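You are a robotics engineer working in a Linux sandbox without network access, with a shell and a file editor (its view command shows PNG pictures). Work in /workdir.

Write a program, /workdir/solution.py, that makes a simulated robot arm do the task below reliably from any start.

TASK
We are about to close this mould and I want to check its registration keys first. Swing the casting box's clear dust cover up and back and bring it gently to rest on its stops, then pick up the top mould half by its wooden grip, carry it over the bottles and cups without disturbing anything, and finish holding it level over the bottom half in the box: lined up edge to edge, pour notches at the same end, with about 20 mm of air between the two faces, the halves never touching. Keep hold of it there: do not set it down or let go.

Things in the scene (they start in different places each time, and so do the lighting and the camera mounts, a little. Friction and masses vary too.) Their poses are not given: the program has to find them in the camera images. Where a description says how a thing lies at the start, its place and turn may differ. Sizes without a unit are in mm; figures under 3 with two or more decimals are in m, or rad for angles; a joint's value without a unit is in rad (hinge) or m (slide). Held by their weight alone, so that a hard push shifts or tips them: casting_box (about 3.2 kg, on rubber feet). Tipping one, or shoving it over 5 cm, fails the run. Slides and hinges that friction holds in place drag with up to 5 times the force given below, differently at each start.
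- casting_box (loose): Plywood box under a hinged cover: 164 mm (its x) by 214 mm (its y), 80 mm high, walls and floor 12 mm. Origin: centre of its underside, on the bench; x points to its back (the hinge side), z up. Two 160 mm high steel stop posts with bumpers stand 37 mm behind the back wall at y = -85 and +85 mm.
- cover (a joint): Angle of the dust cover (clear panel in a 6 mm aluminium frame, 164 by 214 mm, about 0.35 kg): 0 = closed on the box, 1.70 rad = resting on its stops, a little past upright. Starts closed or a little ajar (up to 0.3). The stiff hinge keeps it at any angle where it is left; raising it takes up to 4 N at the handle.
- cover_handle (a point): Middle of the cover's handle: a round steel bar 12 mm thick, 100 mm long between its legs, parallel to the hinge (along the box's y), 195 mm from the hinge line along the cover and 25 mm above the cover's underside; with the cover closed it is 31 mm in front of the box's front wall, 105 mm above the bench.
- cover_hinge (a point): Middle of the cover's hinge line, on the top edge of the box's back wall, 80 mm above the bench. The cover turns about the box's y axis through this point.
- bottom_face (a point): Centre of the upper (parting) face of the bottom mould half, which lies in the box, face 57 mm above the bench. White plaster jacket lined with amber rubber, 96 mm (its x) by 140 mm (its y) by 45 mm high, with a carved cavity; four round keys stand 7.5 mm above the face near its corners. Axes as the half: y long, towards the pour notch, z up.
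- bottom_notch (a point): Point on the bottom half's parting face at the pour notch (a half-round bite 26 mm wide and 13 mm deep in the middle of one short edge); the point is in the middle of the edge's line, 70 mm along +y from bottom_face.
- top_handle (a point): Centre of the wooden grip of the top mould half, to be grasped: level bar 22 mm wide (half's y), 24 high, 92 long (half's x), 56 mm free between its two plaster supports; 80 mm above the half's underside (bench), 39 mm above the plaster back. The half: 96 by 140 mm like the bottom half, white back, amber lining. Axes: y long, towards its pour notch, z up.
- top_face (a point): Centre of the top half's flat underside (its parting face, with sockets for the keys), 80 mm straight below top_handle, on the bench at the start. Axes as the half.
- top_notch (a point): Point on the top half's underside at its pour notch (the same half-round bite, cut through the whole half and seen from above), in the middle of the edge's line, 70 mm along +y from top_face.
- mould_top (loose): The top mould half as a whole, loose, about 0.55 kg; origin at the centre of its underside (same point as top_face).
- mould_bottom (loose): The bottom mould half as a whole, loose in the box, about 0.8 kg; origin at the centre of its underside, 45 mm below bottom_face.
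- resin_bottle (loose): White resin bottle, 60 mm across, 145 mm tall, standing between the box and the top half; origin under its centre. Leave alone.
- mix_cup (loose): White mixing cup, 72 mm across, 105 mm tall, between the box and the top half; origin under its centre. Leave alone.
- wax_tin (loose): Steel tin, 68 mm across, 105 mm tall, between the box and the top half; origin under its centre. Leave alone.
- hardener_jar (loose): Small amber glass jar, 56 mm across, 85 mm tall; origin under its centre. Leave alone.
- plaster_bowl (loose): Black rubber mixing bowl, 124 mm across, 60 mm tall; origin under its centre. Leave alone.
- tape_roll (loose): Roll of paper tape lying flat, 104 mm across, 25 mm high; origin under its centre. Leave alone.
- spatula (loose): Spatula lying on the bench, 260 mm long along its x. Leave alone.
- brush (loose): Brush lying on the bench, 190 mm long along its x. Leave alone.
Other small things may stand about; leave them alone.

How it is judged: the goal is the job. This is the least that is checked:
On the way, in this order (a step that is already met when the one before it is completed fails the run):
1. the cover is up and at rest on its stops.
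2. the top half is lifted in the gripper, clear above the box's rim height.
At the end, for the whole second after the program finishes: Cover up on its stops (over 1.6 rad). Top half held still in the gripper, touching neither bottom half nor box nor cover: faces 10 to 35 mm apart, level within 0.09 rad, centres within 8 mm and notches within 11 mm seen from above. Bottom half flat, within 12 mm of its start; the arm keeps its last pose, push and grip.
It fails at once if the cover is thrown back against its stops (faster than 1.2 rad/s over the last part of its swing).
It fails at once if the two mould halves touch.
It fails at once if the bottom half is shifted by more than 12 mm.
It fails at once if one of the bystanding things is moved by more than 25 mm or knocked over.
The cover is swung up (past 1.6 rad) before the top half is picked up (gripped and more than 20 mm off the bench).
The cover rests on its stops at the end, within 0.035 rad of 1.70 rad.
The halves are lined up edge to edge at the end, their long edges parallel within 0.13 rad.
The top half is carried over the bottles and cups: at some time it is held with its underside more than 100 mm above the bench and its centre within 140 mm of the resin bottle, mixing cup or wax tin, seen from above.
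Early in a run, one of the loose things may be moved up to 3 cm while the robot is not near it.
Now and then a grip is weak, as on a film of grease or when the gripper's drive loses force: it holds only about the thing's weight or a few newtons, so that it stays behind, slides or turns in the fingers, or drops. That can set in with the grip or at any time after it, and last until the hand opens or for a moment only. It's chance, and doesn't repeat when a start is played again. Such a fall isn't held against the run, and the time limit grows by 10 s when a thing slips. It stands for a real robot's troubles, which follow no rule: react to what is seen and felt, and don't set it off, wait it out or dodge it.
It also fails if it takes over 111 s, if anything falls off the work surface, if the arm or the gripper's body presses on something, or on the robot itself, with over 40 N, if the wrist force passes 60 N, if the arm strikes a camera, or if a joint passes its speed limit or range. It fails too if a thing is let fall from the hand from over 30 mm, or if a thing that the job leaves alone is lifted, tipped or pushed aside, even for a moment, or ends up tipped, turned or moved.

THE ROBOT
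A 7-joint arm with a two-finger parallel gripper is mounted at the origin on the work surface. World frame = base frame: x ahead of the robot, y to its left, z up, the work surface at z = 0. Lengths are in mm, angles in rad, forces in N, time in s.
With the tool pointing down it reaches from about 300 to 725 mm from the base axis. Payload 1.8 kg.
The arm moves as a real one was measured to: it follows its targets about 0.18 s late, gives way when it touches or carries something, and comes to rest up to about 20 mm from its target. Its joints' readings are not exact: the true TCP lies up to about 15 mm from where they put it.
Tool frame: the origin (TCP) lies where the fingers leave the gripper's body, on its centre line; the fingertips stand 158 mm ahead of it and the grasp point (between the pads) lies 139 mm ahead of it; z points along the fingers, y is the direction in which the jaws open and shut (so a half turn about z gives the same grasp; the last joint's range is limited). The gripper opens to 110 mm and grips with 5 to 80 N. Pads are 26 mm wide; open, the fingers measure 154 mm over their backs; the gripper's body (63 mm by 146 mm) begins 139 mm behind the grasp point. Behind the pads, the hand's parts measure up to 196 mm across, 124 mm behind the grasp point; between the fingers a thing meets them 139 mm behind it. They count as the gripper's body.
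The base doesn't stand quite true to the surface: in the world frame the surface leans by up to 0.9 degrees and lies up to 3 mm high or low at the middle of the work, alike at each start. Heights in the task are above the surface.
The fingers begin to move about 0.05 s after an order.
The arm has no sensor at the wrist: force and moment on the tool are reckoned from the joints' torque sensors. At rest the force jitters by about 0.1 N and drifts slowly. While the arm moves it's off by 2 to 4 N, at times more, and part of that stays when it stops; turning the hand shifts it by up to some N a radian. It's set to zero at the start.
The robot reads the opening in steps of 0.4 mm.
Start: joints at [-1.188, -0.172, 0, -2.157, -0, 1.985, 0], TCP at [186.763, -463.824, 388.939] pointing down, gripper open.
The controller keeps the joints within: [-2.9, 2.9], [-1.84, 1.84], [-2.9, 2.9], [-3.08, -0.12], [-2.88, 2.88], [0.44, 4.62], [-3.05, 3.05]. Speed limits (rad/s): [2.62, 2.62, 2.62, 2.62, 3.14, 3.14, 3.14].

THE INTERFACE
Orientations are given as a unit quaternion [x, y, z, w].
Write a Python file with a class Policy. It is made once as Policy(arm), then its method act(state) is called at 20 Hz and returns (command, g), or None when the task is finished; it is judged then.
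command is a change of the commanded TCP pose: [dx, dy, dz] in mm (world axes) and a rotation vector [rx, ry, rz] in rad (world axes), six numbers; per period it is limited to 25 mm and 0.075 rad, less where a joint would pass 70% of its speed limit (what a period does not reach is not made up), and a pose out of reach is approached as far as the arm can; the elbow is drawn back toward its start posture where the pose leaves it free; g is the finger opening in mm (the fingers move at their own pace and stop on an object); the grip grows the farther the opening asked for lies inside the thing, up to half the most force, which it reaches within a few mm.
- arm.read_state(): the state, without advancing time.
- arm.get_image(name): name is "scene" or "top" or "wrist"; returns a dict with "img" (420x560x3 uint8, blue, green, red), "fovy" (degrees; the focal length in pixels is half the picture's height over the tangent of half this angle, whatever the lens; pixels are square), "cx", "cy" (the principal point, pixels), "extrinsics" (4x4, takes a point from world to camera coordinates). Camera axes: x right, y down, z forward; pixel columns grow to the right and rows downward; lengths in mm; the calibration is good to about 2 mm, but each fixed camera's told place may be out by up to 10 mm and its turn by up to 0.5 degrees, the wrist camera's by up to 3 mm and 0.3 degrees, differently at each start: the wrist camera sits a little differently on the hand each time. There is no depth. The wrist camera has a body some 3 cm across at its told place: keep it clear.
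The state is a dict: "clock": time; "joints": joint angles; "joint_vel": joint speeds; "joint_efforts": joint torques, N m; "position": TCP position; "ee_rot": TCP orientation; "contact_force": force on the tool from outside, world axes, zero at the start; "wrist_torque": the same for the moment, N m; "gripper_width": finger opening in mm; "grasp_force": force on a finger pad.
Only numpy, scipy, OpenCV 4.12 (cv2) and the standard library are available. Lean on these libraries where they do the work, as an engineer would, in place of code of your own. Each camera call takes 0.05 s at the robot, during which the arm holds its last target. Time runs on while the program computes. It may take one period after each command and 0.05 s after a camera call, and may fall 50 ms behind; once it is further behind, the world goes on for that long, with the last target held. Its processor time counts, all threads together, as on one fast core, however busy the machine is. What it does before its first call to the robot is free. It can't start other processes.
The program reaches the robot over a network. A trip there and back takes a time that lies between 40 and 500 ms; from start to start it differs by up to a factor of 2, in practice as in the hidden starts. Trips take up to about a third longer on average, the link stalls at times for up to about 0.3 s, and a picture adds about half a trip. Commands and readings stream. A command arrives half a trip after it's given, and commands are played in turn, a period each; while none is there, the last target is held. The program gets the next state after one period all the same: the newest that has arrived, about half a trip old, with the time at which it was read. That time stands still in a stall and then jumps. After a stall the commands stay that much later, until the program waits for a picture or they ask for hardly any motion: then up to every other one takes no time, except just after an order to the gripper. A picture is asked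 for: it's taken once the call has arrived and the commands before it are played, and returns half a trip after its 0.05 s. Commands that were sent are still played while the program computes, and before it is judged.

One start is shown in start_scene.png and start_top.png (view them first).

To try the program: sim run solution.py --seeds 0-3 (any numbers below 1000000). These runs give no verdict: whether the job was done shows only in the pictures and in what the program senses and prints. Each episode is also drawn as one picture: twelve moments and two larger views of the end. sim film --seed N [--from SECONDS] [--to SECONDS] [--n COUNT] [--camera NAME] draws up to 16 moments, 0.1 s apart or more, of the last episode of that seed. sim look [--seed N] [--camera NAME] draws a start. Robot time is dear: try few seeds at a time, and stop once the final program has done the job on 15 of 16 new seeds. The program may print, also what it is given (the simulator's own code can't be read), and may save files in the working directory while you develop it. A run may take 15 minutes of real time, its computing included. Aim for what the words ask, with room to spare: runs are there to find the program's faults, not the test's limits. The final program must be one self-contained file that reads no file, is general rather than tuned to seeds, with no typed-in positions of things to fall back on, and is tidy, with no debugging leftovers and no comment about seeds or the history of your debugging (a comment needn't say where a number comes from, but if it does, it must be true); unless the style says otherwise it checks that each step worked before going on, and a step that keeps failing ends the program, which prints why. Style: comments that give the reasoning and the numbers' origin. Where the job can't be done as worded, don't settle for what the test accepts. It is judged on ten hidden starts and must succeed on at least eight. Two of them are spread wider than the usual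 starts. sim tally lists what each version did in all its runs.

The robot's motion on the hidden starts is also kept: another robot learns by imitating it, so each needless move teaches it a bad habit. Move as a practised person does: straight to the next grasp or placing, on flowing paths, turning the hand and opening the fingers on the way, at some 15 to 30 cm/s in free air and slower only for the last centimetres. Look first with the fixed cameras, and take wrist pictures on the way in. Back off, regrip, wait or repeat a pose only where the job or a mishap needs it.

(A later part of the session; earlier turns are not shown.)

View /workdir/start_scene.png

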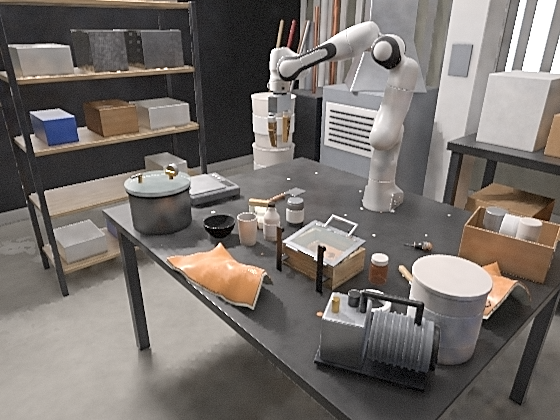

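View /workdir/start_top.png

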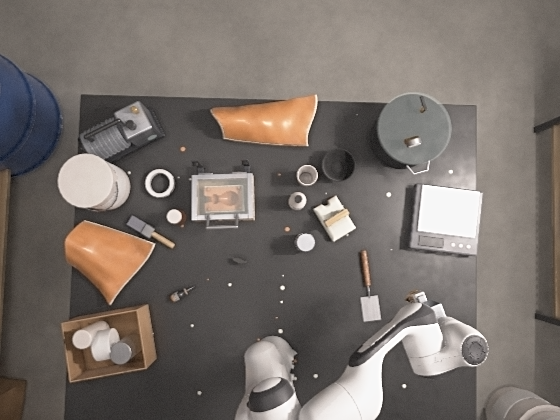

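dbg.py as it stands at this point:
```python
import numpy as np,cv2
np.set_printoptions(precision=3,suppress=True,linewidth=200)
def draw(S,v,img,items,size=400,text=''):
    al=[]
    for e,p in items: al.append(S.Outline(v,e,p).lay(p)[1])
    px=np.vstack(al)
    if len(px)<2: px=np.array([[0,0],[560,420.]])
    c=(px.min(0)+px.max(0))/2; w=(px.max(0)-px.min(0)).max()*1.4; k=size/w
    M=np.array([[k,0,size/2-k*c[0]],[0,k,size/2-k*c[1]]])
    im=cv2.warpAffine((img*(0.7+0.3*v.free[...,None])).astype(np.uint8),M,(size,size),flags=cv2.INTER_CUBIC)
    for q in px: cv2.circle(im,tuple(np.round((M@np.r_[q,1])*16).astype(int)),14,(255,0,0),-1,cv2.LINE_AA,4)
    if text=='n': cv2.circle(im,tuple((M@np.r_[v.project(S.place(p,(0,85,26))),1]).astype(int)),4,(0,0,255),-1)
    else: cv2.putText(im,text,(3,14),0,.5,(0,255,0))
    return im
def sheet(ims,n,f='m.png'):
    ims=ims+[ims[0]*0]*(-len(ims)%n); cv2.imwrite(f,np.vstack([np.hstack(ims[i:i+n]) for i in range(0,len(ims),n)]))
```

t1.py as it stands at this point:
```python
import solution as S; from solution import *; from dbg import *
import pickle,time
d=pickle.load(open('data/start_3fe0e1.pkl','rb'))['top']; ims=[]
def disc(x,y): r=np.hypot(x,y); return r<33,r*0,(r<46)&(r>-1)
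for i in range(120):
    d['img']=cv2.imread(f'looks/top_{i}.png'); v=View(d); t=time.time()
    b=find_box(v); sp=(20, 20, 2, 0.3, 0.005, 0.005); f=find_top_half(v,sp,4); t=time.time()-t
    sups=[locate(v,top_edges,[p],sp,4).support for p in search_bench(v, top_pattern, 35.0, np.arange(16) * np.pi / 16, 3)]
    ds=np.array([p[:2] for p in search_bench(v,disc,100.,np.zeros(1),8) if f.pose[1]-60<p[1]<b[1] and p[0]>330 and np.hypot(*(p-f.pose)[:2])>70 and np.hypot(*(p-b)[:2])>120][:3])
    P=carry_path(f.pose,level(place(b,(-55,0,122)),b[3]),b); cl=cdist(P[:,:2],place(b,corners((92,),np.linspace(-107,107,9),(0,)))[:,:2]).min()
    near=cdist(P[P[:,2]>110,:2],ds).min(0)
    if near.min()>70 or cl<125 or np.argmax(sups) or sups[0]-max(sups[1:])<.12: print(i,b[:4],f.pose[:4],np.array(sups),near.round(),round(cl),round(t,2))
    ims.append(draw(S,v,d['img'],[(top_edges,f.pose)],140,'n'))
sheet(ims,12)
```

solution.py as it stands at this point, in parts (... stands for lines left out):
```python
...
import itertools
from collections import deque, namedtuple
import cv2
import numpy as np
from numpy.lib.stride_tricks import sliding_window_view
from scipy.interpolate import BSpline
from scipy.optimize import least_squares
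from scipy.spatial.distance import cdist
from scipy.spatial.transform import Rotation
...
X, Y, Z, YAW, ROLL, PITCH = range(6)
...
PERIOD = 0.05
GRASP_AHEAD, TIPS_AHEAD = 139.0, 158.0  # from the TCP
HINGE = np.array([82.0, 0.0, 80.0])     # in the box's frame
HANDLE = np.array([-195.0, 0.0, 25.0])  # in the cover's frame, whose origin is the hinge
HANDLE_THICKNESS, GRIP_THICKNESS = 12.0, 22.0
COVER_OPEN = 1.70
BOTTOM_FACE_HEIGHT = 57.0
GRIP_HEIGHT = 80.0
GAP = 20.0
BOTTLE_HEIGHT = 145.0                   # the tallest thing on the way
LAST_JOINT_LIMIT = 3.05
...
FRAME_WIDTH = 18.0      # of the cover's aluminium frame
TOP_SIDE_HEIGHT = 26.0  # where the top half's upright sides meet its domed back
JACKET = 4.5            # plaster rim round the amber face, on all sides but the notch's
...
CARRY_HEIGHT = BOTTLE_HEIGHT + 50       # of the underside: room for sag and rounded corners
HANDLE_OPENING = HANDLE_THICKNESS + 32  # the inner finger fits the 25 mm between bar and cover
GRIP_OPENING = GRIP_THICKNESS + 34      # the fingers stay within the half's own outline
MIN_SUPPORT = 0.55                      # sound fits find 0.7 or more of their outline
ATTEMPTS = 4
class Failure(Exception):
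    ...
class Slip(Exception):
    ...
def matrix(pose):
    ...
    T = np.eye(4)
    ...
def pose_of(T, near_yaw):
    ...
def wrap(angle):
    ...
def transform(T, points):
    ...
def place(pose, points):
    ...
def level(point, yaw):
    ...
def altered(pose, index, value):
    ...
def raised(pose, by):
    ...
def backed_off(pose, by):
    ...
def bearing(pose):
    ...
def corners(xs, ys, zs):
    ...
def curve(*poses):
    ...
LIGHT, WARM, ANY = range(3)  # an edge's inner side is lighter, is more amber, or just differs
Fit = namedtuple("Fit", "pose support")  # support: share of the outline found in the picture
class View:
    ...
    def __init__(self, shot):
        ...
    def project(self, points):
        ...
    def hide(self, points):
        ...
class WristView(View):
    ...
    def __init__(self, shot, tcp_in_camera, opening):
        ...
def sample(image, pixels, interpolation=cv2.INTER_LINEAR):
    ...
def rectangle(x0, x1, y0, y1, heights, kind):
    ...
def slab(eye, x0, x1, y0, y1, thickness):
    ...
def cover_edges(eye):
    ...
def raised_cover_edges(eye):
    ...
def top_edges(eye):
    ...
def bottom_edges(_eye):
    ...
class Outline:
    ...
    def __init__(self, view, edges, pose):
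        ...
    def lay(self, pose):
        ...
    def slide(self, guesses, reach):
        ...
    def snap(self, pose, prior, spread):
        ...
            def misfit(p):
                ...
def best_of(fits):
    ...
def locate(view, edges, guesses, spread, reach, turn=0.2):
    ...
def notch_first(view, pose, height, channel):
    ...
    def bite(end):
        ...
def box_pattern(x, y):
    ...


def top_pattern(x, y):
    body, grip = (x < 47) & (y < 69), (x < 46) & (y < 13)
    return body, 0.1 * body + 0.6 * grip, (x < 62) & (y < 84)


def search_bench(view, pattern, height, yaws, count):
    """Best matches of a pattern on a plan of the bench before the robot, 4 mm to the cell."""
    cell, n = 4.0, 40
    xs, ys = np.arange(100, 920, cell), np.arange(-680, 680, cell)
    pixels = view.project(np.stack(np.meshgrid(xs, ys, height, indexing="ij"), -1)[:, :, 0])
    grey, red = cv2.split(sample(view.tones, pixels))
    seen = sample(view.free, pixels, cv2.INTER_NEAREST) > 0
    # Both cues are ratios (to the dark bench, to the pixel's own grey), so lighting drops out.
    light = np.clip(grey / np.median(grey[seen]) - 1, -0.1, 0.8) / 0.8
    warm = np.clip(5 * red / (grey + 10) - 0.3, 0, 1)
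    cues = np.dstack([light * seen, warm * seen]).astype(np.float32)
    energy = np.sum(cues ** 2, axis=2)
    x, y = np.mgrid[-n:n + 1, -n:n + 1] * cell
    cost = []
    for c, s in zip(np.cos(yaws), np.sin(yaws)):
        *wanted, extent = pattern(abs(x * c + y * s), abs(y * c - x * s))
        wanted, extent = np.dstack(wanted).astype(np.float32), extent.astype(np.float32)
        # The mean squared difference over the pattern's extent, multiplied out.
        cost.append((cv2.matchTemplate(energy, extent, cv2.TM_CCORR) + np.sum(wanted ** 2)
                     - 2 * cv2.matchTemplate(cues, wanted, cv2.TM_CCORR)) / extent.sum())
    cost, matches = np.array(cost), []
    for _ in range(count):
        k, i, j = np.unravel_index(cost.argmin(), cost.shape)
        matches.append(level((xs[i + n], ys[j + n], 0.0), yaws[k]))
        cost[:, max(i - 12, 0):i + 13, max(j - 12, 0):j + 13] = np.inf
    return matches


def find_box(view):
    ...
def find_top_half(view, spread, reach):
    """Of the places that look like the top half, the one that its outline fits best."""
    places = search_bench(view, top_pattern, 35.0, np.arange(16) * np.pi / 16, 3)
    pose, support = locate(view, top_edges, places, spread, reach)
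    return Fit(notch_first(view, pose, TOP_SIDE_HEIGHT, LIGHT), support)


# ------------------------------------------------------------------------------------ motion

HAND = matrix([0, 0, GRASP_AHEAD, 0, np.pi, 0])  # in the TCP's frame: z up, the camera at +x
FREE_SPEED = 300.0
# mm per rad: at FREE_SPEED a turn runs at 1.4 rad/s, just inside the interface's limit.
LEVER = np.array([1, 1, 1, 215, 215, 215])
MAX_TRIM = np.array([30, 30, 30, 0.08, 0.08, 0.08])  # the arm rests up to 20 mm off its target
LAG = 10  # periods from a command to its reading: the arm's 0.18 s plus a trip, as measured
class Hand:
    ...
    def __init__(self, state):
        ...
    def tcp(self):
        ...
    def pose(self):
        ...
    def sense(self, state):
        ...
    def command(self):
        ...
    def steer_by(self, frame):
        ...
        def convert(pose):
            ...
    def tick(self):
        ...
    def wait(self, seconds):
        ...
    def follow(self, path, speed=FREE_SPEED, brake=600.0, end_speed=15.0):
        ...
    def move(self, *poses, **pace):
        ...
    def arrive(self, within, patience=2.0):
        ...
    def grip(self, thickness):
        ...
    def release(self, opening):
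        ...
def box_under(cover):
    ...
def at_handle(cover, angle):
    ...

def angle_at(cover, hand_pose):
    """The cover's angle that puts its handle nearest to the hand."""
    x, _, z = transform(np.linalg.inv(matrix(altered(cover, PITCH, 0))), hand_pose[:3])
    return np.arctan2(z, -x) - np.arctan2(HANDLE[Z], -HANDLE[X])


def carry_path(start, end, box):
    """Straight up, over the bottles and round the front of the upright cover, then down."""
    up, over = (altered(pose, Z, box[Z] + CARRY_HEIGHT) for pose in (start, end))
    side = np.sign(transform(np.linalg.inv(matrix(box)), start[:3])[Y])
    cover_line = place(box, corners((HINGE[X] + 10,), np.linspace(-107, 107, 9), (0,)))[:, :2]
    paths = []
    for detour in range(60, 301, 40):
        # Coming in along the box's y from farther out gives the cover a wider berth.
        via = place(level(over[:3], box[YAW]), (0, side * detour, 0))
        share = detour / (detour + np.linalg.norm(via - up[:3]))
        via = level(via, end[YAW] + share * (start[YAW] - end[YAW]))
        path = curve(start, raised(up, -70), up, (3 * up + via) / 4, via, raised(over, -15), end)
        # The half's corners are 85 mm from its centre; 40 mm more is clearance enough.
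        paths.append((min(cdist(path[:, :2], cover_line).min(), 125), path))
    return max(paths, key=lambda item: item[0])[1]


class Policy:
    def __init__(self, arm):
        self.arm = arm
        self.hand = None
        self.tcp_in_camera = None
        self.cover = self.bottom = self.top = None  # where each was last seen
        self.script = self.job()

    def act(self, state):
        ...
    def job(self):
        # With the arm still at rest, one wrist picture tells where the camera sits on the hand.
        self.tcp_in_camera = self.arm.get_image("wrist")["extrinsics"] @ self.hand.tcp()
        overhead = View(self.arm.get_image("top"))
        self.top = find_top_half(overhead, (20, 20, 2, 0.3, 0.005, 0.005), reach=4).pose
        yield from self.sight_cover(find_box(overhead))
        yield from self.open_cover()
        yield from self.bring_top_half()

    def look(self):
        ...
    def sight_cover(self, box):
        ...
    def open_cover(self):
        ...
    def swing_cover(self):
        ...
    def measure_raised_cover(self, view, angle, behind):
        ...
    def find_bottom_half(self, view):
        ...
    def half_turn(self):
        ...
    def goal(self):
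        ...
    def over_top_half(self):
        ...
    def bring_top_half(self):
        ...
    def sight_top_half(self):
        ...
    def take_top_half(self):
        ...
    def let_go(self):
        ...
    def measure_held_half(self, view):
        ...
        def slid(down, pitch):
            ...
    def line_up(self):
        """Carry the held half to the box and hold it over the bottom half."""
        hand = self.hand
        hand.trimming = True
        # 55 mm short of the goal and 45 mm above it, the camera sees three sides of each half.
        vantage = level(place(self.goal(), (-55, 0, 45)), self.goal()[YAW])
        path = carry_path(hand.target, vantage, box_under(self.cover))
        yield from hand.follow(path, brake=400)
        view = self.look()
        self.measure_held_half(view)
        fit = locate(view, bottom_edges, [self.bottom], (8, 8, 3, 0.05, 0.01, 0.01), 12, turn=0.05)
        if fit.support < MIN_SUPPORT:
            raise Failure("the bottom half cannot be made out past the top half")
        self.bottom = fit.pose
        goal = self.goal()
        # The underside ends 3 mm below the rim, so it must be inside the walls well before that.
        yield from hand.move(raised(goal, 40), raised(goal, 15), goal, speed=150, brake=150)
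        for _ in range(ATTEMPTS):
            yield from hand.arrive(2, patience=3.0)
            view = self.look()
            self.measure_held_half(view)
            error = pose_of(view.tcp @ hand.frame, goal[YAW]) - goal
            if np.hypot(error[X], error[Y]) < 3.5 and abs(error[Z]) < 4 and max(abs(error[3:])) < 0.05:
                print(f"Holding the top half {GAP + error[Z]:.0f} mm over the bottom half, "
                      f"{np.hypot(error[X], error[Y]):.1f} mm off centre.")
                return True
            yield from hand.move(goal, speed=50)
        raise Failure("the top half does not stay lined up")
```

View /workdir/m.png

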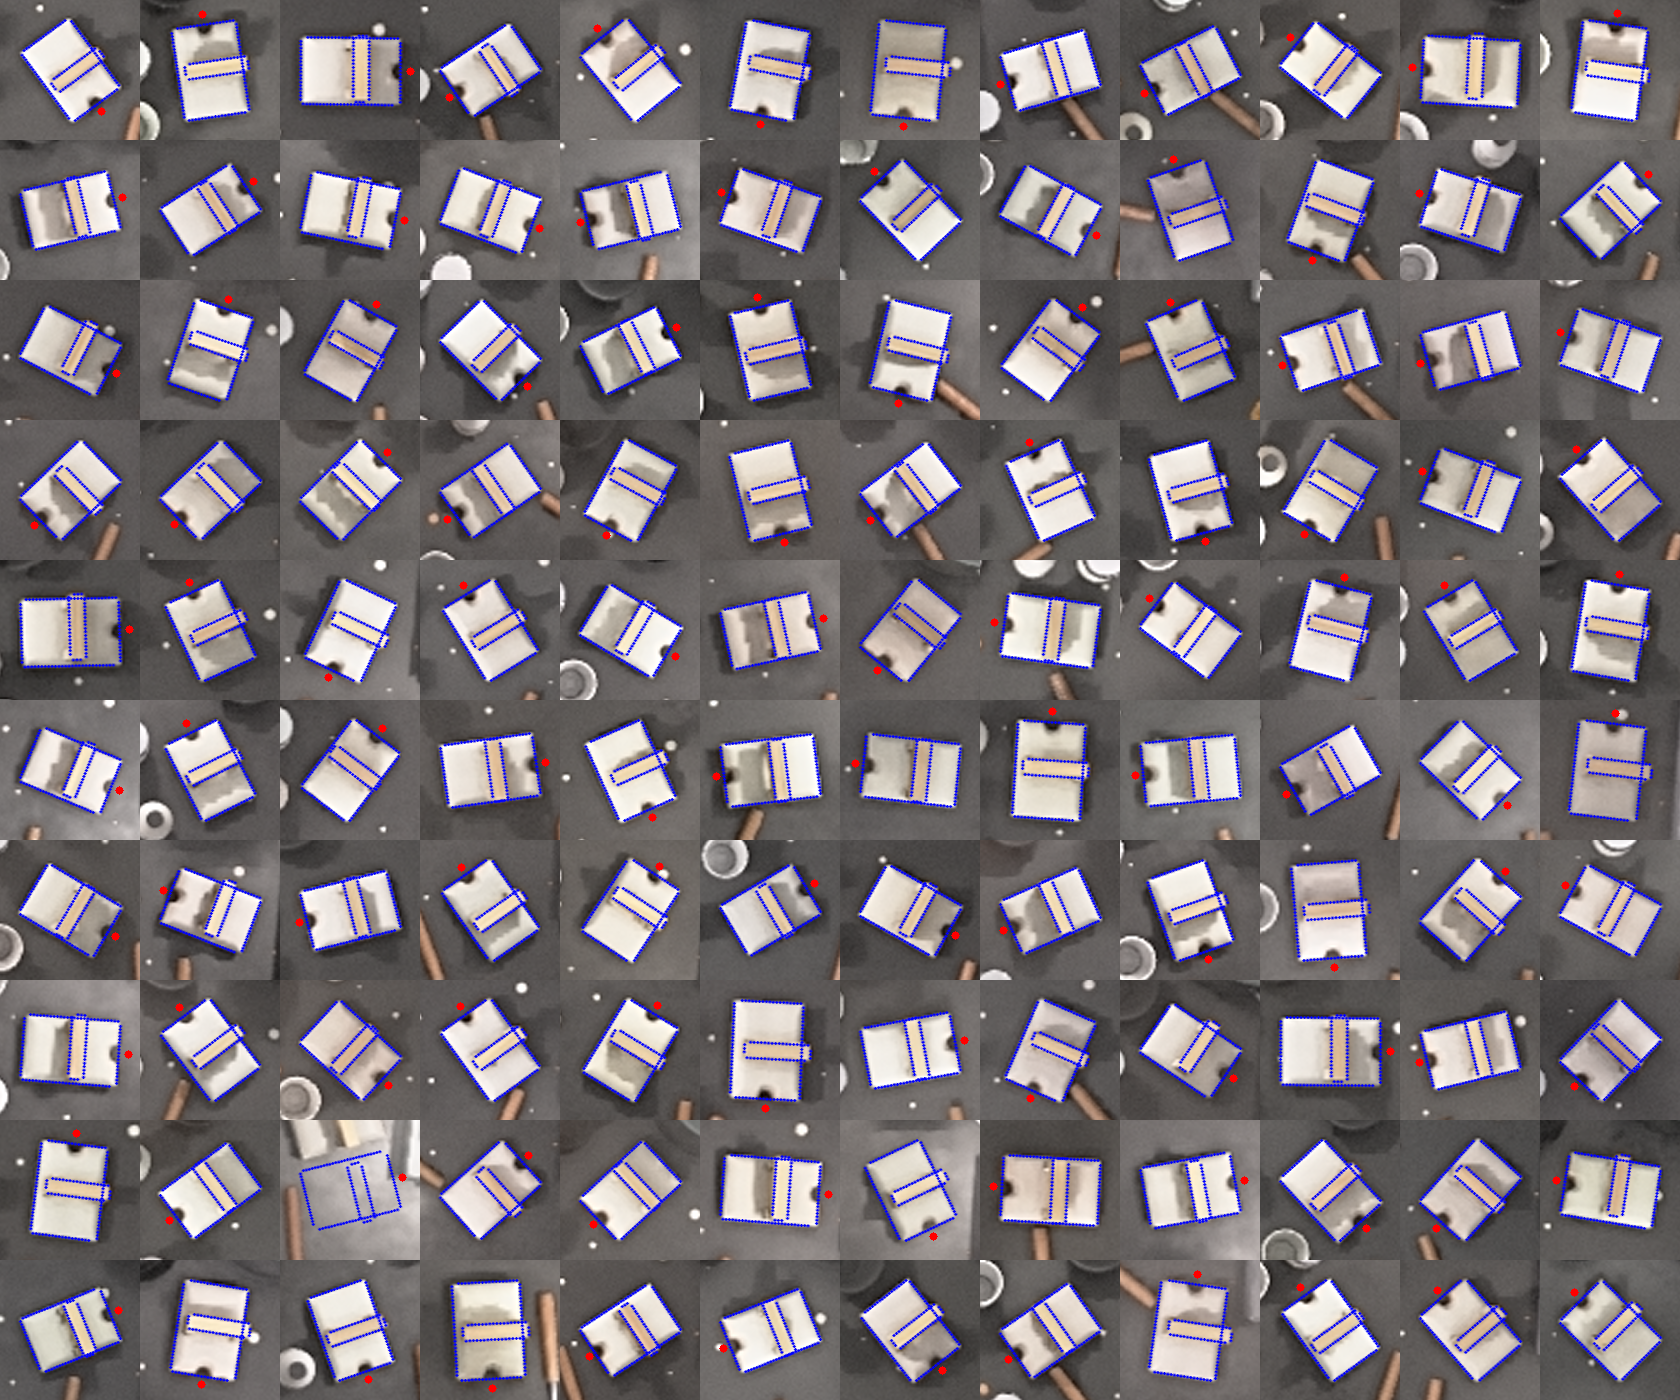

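```bash
cd /workdir; python3 - <<'E'
s=open('solution.py').read()
s=s.replace('''    # Both cues are ratios (to the dark bench, to the pixel's own grey), so lighting drops out.
    light = np.clip(grey / np.median(grey[seen]) - 1, -0.1, 0.8) / 0.8
''','''    # An opening wider than the box leaves the bare bench, glare included. Both cues are ratios
    # (to that bench, to the pixel's own grey), so the lighting drops out.
    grey[~seen] = np.median(grey[seen])
    bench = cv2.morphologyEx(cv2.GaussianBlur(grey, (0, 0), 2), cv2.MORPH_OPEN, np.ones((47, 47)))
    bench = np.clip(bench, np.median(grey), 200)
    light = np.clip((grey - bench) / np.minimum(0.8 * bench, 0.45 * (255 - bench)), -0.1, 1)
''')
s=s.replace("np.arange(16) * np.pi / 16, 3)","np.arange(16) * np.pi / 16, 8)")
s=s.replace('''def search_bench(''','''def vessel_pattern(x, y):
    """Bottle, cup and tin are all light at the rim, whatever their middles look like."""
    r = np.hypot(x, y)
    rim = (r > 20) & (r < 32)
    return rim, 0 * r, rim | ((r > 40) & (r < 50))


def search_bench(''')
open('solution.py','w').write(s)
E
cat > t1.py <<'E'
import solution as S; from solution import *; from dbg import *
import pickle,time
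d=pickle.load(open('data/start_3fe0e1.pkl','rb'))['top']; ims=[]
for i in range(120):
    d['img']=cv2.imread(f'looks/top_{i}.png'); v=View(d); t=time.time()
    b=find_box(v); sp=(20, 20, 2, 0.3, 0.005, 0.005); f=find_top_half(v,sp,4); t=time.time()-t
    sups=[locate(v,top_edges,[p],sp,4).support for p in search_bench(v, top_pattern, 35.0, np.arange(16) * np.pi / 16, 8)]
    bs=locate(v,bottom_edges,[raised(b,57)],sp,6)
    ds=np.array([p[:2] for p in search_bench(v,vessel_pattern,105.,np.zeros(1),8) if f.pose[1]-60<p[1]<b[1] and p[0]>300 and np.hypot(*(p-f.pose)[:2])>80 and np.hypot(*(p-b)[:2])>125][:3])
    P=carry_path(f.pose,level(place(b,(-55,0,122)),b[3]),b)
    near=cdist(P[P[:,2]>110,:2],ds).min(0)
    if near.min()>85 or np.argmax(sups) or f.support<.7 or len(ds)<3 or np.hypot(*(bs.pose-b)[:2])>18:
        print(i,b[:4],f.pose[:4],np.argmax(sups),round(f.support,2),near.round(),round(t,2),(bs.pose-b)[:4])
        im=d['img'].copy()
        for q in v.project(np.c_[ds,[105]*len(ds)]): cv2.circle(im,tuple(q.astype(int)),3,(0,0,255),-1)
        cv2.polylines(im,[v.project(np.c_[P[:,:2],[105]*200]).astype(np.int32)],False,(0,255,0)); cv2.putText(im,str(i),(145,145),0,.5,(0,255,0)); ims.append(im[130:300,140:440])
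sheet(ims,6)
E
python3 t1.py
```

View /workdir/m.png

```text
16 [548.   160.     0.     0.36] [ 439.207 -372.839   -0.188    0.228] 1 0.88 [ 81. 120.   7.] 0.27 [ 1.289 -6.489 56.267  0.086]
21 [512.    72.     0.    -0.36] [ 507.058 -193.046   -0.195    1.206] 0 0.92 [31.] 0.28 [-0.627  2.361 56.696 -0.035]
35 [548.    64.     0.    -0.12] [ 529.11  -207.918    0.08     5.935] 0 0.93 [130. 146. 142.] 0.28 [-8.706 -9.146 57.018  0.107]
39 [608.   148.     0.    -0.12] [ 514.445 -134.513   -0.554    0.593] 0 0.96 [171. 116. 146.] 0.3 [-3.362 -0.8   56.258 -0.068]
55 [600.   76.    0.   -0.6] [ 505.427 -160.885   -0.382    6.136] 0 0.95 [152. 110.] 0.3 [ 0.739  2.081 56.156  0.047]
79 [584.    20.     0.     0.12] [ 592.572 -251.577    0.143    0.408] 0 0.95 [101. 153. 167.] 0.29 [-5.004 -3.387 56.481 -0.077]
83 [604.     8.     0.    -0.12] [ 533.128 -245.905   -0.151    5.771] 0 0.93 [132. 119.] 0.29 [-3.416 -3.733 56.705 -0.032]
98 [568. 220.   0.   0.] [ 470.435 -421.361    0.109    1.424] 2 0.37 [ 89.   6. 108.] 0.29 [-2.035 -0.684 56.981 -0.068]
103 [580.   -12.     0.     0.12] [ 438.925 -318.974    0.047   -0.071] 0 0.96 [161.  91.] 0.3 [ 1.315 -3.913 56.997  0.058]
115 [568.   128.     0.     0.48] [ 586.662 -164.616    0.273    0.599] 0 0.95 [122.  89. 180.] 0.32 [-0.404 -8.035 57.356  0.014]
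```

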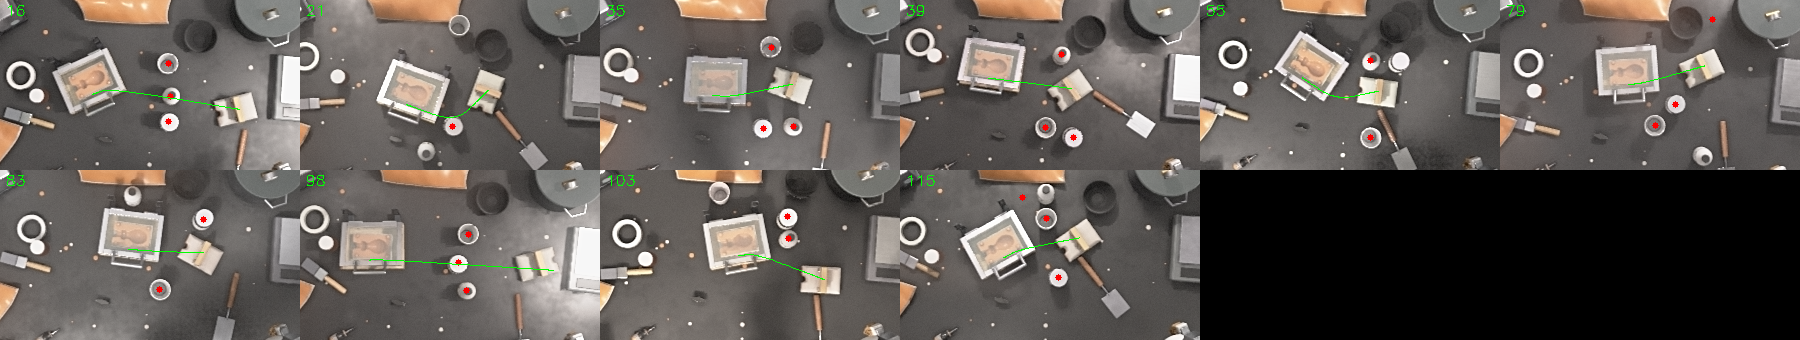

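```bash
cd /workdir; python3 - <<'E'
s=open('solution.py').read()
s=s.replace("def search_bench(view, pattern, height, yaws, count):","def search_bench(view, pattern, height, yaws, count, worst=np.inf):")
s=s.replace('''        matches.append(level((xs''','''        if cost[k, i, j] > worst:
            break
        matches.append(level((xs''')
s=s.replace('''# ------------------------------------------------------------------------------------ motion''','''def find_vessels(view, box, top):
    """Places of the bottle, cup and tin: round things that are off the box, on the top half's side."""
    def apart(a, b):
        return np.linalg.norm((a - b)[:2])

    return [p[:2] for p in search_bench(view, vessel_pattern, 105.0, np.zeros(1), 8, worst=0.16)
            if apart(p, box) > 125 and apart(p, top) > 80 and (p - box)[:2] @ (top - box)[:2] > 0][:3]


# ------------------------------------------------------------------------------------ motion''')
a=s.index('def carry_path'); b=s.index('class Policy')
s=s[:a]+'''def carry_path(start, end, box, vessels):
    """Straight up, over the vessels and round the front of the upright cover, then down."""
    up, over = (altered(pose, Z, box[Z] + CARRY_HEIGHT) for pose in (start, end))
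    side = np.sign(transform(np.linalg.inv(matrix(box)), start[:3])[Y])
    cover_line = place(box, corners((HINGE[X] + 10,), np.linspace(-107, 107, 9), (0,)))[:, :2]

    def path_by(via):
        last_leg = np.linalg.norm(via - over[:3])
        share = last_leg / (last_leg + np.linalg.norm(via - up[:3]))
        via = level(via, end[YAW] + share * (start[YAW] - end[YAW]))
        return curve(start, raised(up, -70), up, (3 * up + via) / 4, via, raised(over, -15), end)

    def cost(path):
        """The length, plus 20 times any shortfall in clearing the cover or in crossing a vessel."""
        track = path[:, :2]
        # The half's corners are 85 mm from its centre, so 125 mm leaves 40 mm clear.
        shortfall = 3 * max(125 - cdist(track, cover_line).min(), 0)
        if vessels:  # Within 80 mm (half its width and a vessel's radius) the half is over one.
            shortfall += max(cdist(track, vessels).min() - 80, 0)
        return np.linalg.norm(np.diff(track, axis=0), axis=1).sum() + 20 * shortfall

    vias = corners((0, -30, -60, -100, -150), side * np.array([60, 100, 150, 200, 270]), (0,))
    return min(map(path_by, place(level(over[:3], box[YAW]), vias)), key=cost)


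'''+s[b:]
s=s.replace('''        self.top = find_top_half(overhead, (20, 20, 2, 0.3, 0.005, 0.005), reach=4).pose
        yield from self.sight_cover(find_box(overhead))
''','''        box = find_box(overhead)
        self.top = find_top_half(overhead, (30, 30, 2, 0.3, 0.005, 0.005), reach=10).pose
        self.vessels = find_vessels(overhead, box, self.top)
        yield from self.sight_cover(box)
''')
s=s.replace("        self.script = self.job()","        self.vessels = []\n        self.script = self.job()")
s=s.replace("vantage, box_under(self.cover))","vantage, box_under(self.cover), self.vessels)")
open('solution.py','w').write(s)
E
cat > t1.py <<'E'
import solution as S; from solution import *; from dbg import *
import pickle,time
d=pickle.load(open('data/start_3fe0e1.pkl','rb'))['top']; ims=[]
for i in range(120):
    d['img']=cv2.imread(f'looks/top_{i}.png'); v=View(d); t=time.time()
    b=find_box(v); sp=(30, 30, 2, 0.3, 0.005, 0.005); f=find_top_half(v,sp,10); ds=find_vessels(v,b,f.pose); t=time.time()
    P=carry_path(f.pose,level(place(b,(-55,0,122)),b[3]),b,ds); t=time.time()-t
    near=cdist(P[P[:,2]>110,:2],ds).min(0)
    if near.min()>65 or f.support<.7 or len(ds)<3 or max(p[1] for p in ds)>b[1]-60:
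        print(i,f.pose[:4],round(f.support,2),near.round(),round(t,3))
        im=d['img'].copy()
        for q in v.project(np.c_[ds,[105]*len(ds)]): cv2.circle(im,tuple(q.astype(int)),3,(0,0,255),-1)
        cv2.polylines(im,[v.project(np.c_[P[:,:2],[105]*200]).astype(np.int32)],False,(0,255,0)); cv2.putText(im,str(i),(145,145),0,.5,(0,255,0)); ims.append(im[130:300,140:440])
sheet(ims,6)
E
python3 t1.py
cat > run.sh <<'E'
# usage: run.sh TAG SEEDS [extra.py]
(cat solution.py rec.py $3; echo "_TAG='$1'") > dev.py; sim run dev.py --seeds $2
E
sh run.sh b 19-21
```

View /workdir/m.png

```text
5 [ 567.697 -356.9     -0.272    1.362] 0.93 [168.  79.  69.] 0.003
20 [ 383.615 -292.035   -0.639    5.03 ] 0.91 [177. 143.  80.] 0.003
21 [ 507.063 -193.096   -0.199    1.206] 0.92 [ 26. 128. 261.] 0.003
22 [ 579.278 -212.115    0.286    5.962] 0.92 [179. 102.  72.] 0.003
35 [ 529.113 -207.926    0.078    5.936] 0.92 [ 79. 105. 149.] 0.003
37 [ 550.567 -391.175    0.033    0.746] 0.85 [18. 99.] 0.003
38 [ 587.719 -252.319   -0.27     3.915] 0.93 [36. 88.] 0.003
39 [ 514.423 -134.49    -0.55     0.591] 0.96 [136. 126.  71.] 0.003
54 [ 627.237 -368.361   -0.288    0.868] 0.85 [181.  30.] 0.003
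55 [ 505.431 -160.872   -0.383    6.136] 0.95 [ 70. 122. 110.] 0.003
72 [ 417.467 -206.227    0.176    2.591] 0.95 [ 72. 156.] 0.003
76 [ 559.633 -361.715   -0.       4.116] 0.78 [ 84. 100.  65.] 0.003
79 [ 592.58  -251.594    0.15     0.408] 0.95 [ 74. 276. 131.] 0.003
85 [ 571.73  -306.893   -0.537    5.343] 0.91 [  7. 214. 215.] 0.003
86 [ 484.287 -177.009   -0.077    2.383] 0.95 [102. 141.  75.] 0.003
87 [ 520.665 -358.53    -0.164    5.321] 0.89 [ 66. 138. 259.] 0.003
92 [ 610.577 -364.16    -0.582    2.534] 0.92 [152.  38.  87.] 0.003
97 [ 629.413 -193.899    0.149    0.626] 0.93 [106.  79. 180.] 0.003
98 [ 339.419 -553.669   -0.103    3.02 ] 0.37 [ 33.  54. 160.] 0.003
103 [ 438.956 -319.031    0.024   -0.069] 0.95 [147.  77.] 0.003
105 [ 581.5   -225.673    0.07     2.303] 0.92 [153.  67. 248.] 0.003
110 [ 435.166 -233.218    0.021    1.896] 0.94 [ 78. 166. 245.] 0.003
115 [ 586.645 -164.613    0.276    0.6  ] 0.95 [140.  70. 256.] 0.003
seed 19: ran (22.32 s, 0.33 s of it while the program computed)
  peaks (forces smoothed over 0.04 s; joint_speed as a share of its limit): {'wrist_N': 11.56, 'joint_speed': 0.63}
  printed:
     t=3.3 wrist cover_edges [641.648   9.079  84.702  -0.343  -0.016   0.101] 0.91
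     t=10.0 wrist raised_cover_edges [642.317  13.704  83.401  -0.341  -0.007   1.704] 0.85
     t=10.0 wrist bottom_edges [564.874  42.896  54.692  -0.334  -0.015  -0.002] 0.93
     t=10.0 wrist bottom_edges [564.849  42.944  54.427  -0.334  -0.024  -0.004] 0.94
     t=12.4 wrist top_edges [ 439.639 -244.565    9.487    2.634    0.017    0.018] 0.84
     t=18.0 wrist top_edges [510.766  61.437 114.866  -0.285  -0.019   0.078] 0.84
     t=18.0 wrist bottom_edges [566.049  41.737  58.408  -0.339  -0.025  -0.005] 0.84
     t=20.4 wrist top_edges [567.383  43.323  78.28   -0.337   0.      0.031] 0.87
    Holding the top half 20 mm over the bottom half, 2.1 mm off centre.
    rec 00c6a2 end err [-0.065  1.926 -0.277  0.003 -0.002  0.012]
seed 20: ran (22.42 s, 0.35 s of it while the program computed)
  peaks (forces smoothed over 0.04 s; joint_speed as a share of its limit): {'wrist_N': 14.01, 'joint_speed': 0.35}
  printed:
     t=3.4 wrist cover_edges [684.025 174.416  83.726  -0.073  -0.002   0.068] 0.84
     t=10.0 wrist raised_cover_edges [684.142 180.143  78.831  -0.071  -0.003   1.715] 0.86
     t=10.0 wrist bottom_edges [597.959 181.447  58.43   -0.099  -0.008  -0.003] 0.97
     t=10.0 wrist bottom_edges [597.933 181.439  58.343  -0.098  -0.012  -0.005] 0.97
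     t=13.3 wrist top_edges [ 362.147 -337.468   13.011    5.036   -0.028    0.006] 0.92
     t=18.5 wrist top_edges [533.821 189.218 114.195  -0.106   0.004   0.042] 0.79
     t=18.5 wrist bottom_edges [598.432 180.728  59.008  -0.097  -0.012  -0.005] 0.87
     t=20.6 wrist top_edges [601.302 180.722  76.782  -0.097  -0.001  -0.028] 0.75
    Holding the top half 18 mm over the bottom half, 2.9 mm off centre.
    rec 14b43a end err [-1.521  1.119 -1.825  0.     0.002  0.005]
seed 21: ran (26.99 s, 0.34 s of it while the program computed)
  peaks (forces smoothed over 0.04 s; joint_speed as a share of its limit): {'wrist_N': 12.87, 'joint_speed': 0.6}
  printed:
     t=3.2 wrist cover_edges [598.37   20.013  84.604  -0.364  -0.032   0.299] 0.71
     t=9.3 wrist raised_cover_edges [600.461  23.639  77.477  -0.366  -0.012   1.71 ] 0.82
     t=9.3 wrist bottom_edges [525.101  56.892  58.18   -0.404  -0.008  -0.003] 0.95
     t=9.3 wrist bottom_edges [525.106  56.982  58.187  -0.404  -0.012  -0.006] 0.95
     t=11.4 wrist top_edges [ 527.581 -242.404   10.179    1.194   -0.013    0.016] 0.86
     t=14.7 wrist top_edges [ 525.019 -244.324   13.59     4.332   -0.003   -0.003] 0.81
     t=18.0 wrist top_edges [ 526.399 -243.174   11.116    7.474   -0.008    0.023] 0.89
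     t=22.8 wrist top_edges [465.694  73.522 118.071  -0.361  -0.026   0.098] 0.83
     t=22.8 wrist bottom_edges [524.74   53.155  60.636  -0.406  -0.012  -0.006] 0.87
     t=25.0 wrist top_edges [527.249  52.694  78.849  -0.407  -0.011  -0.006] 0.83
    Holding the top half 18 mm over the bottom half, 2.6 mm off centre.
    rec 1d7d6b end err [-1.638  0.537 -1.434  0.006 -0.005  0.014]
seed 19 drawn, picture: /workdir/pics/film_11_19.png
seed 20 drawn, picture: /workdir/pics/film_11_20.png
seed 21 drawn, picture: /workdir/pics/film_11_21.png
3 run
```

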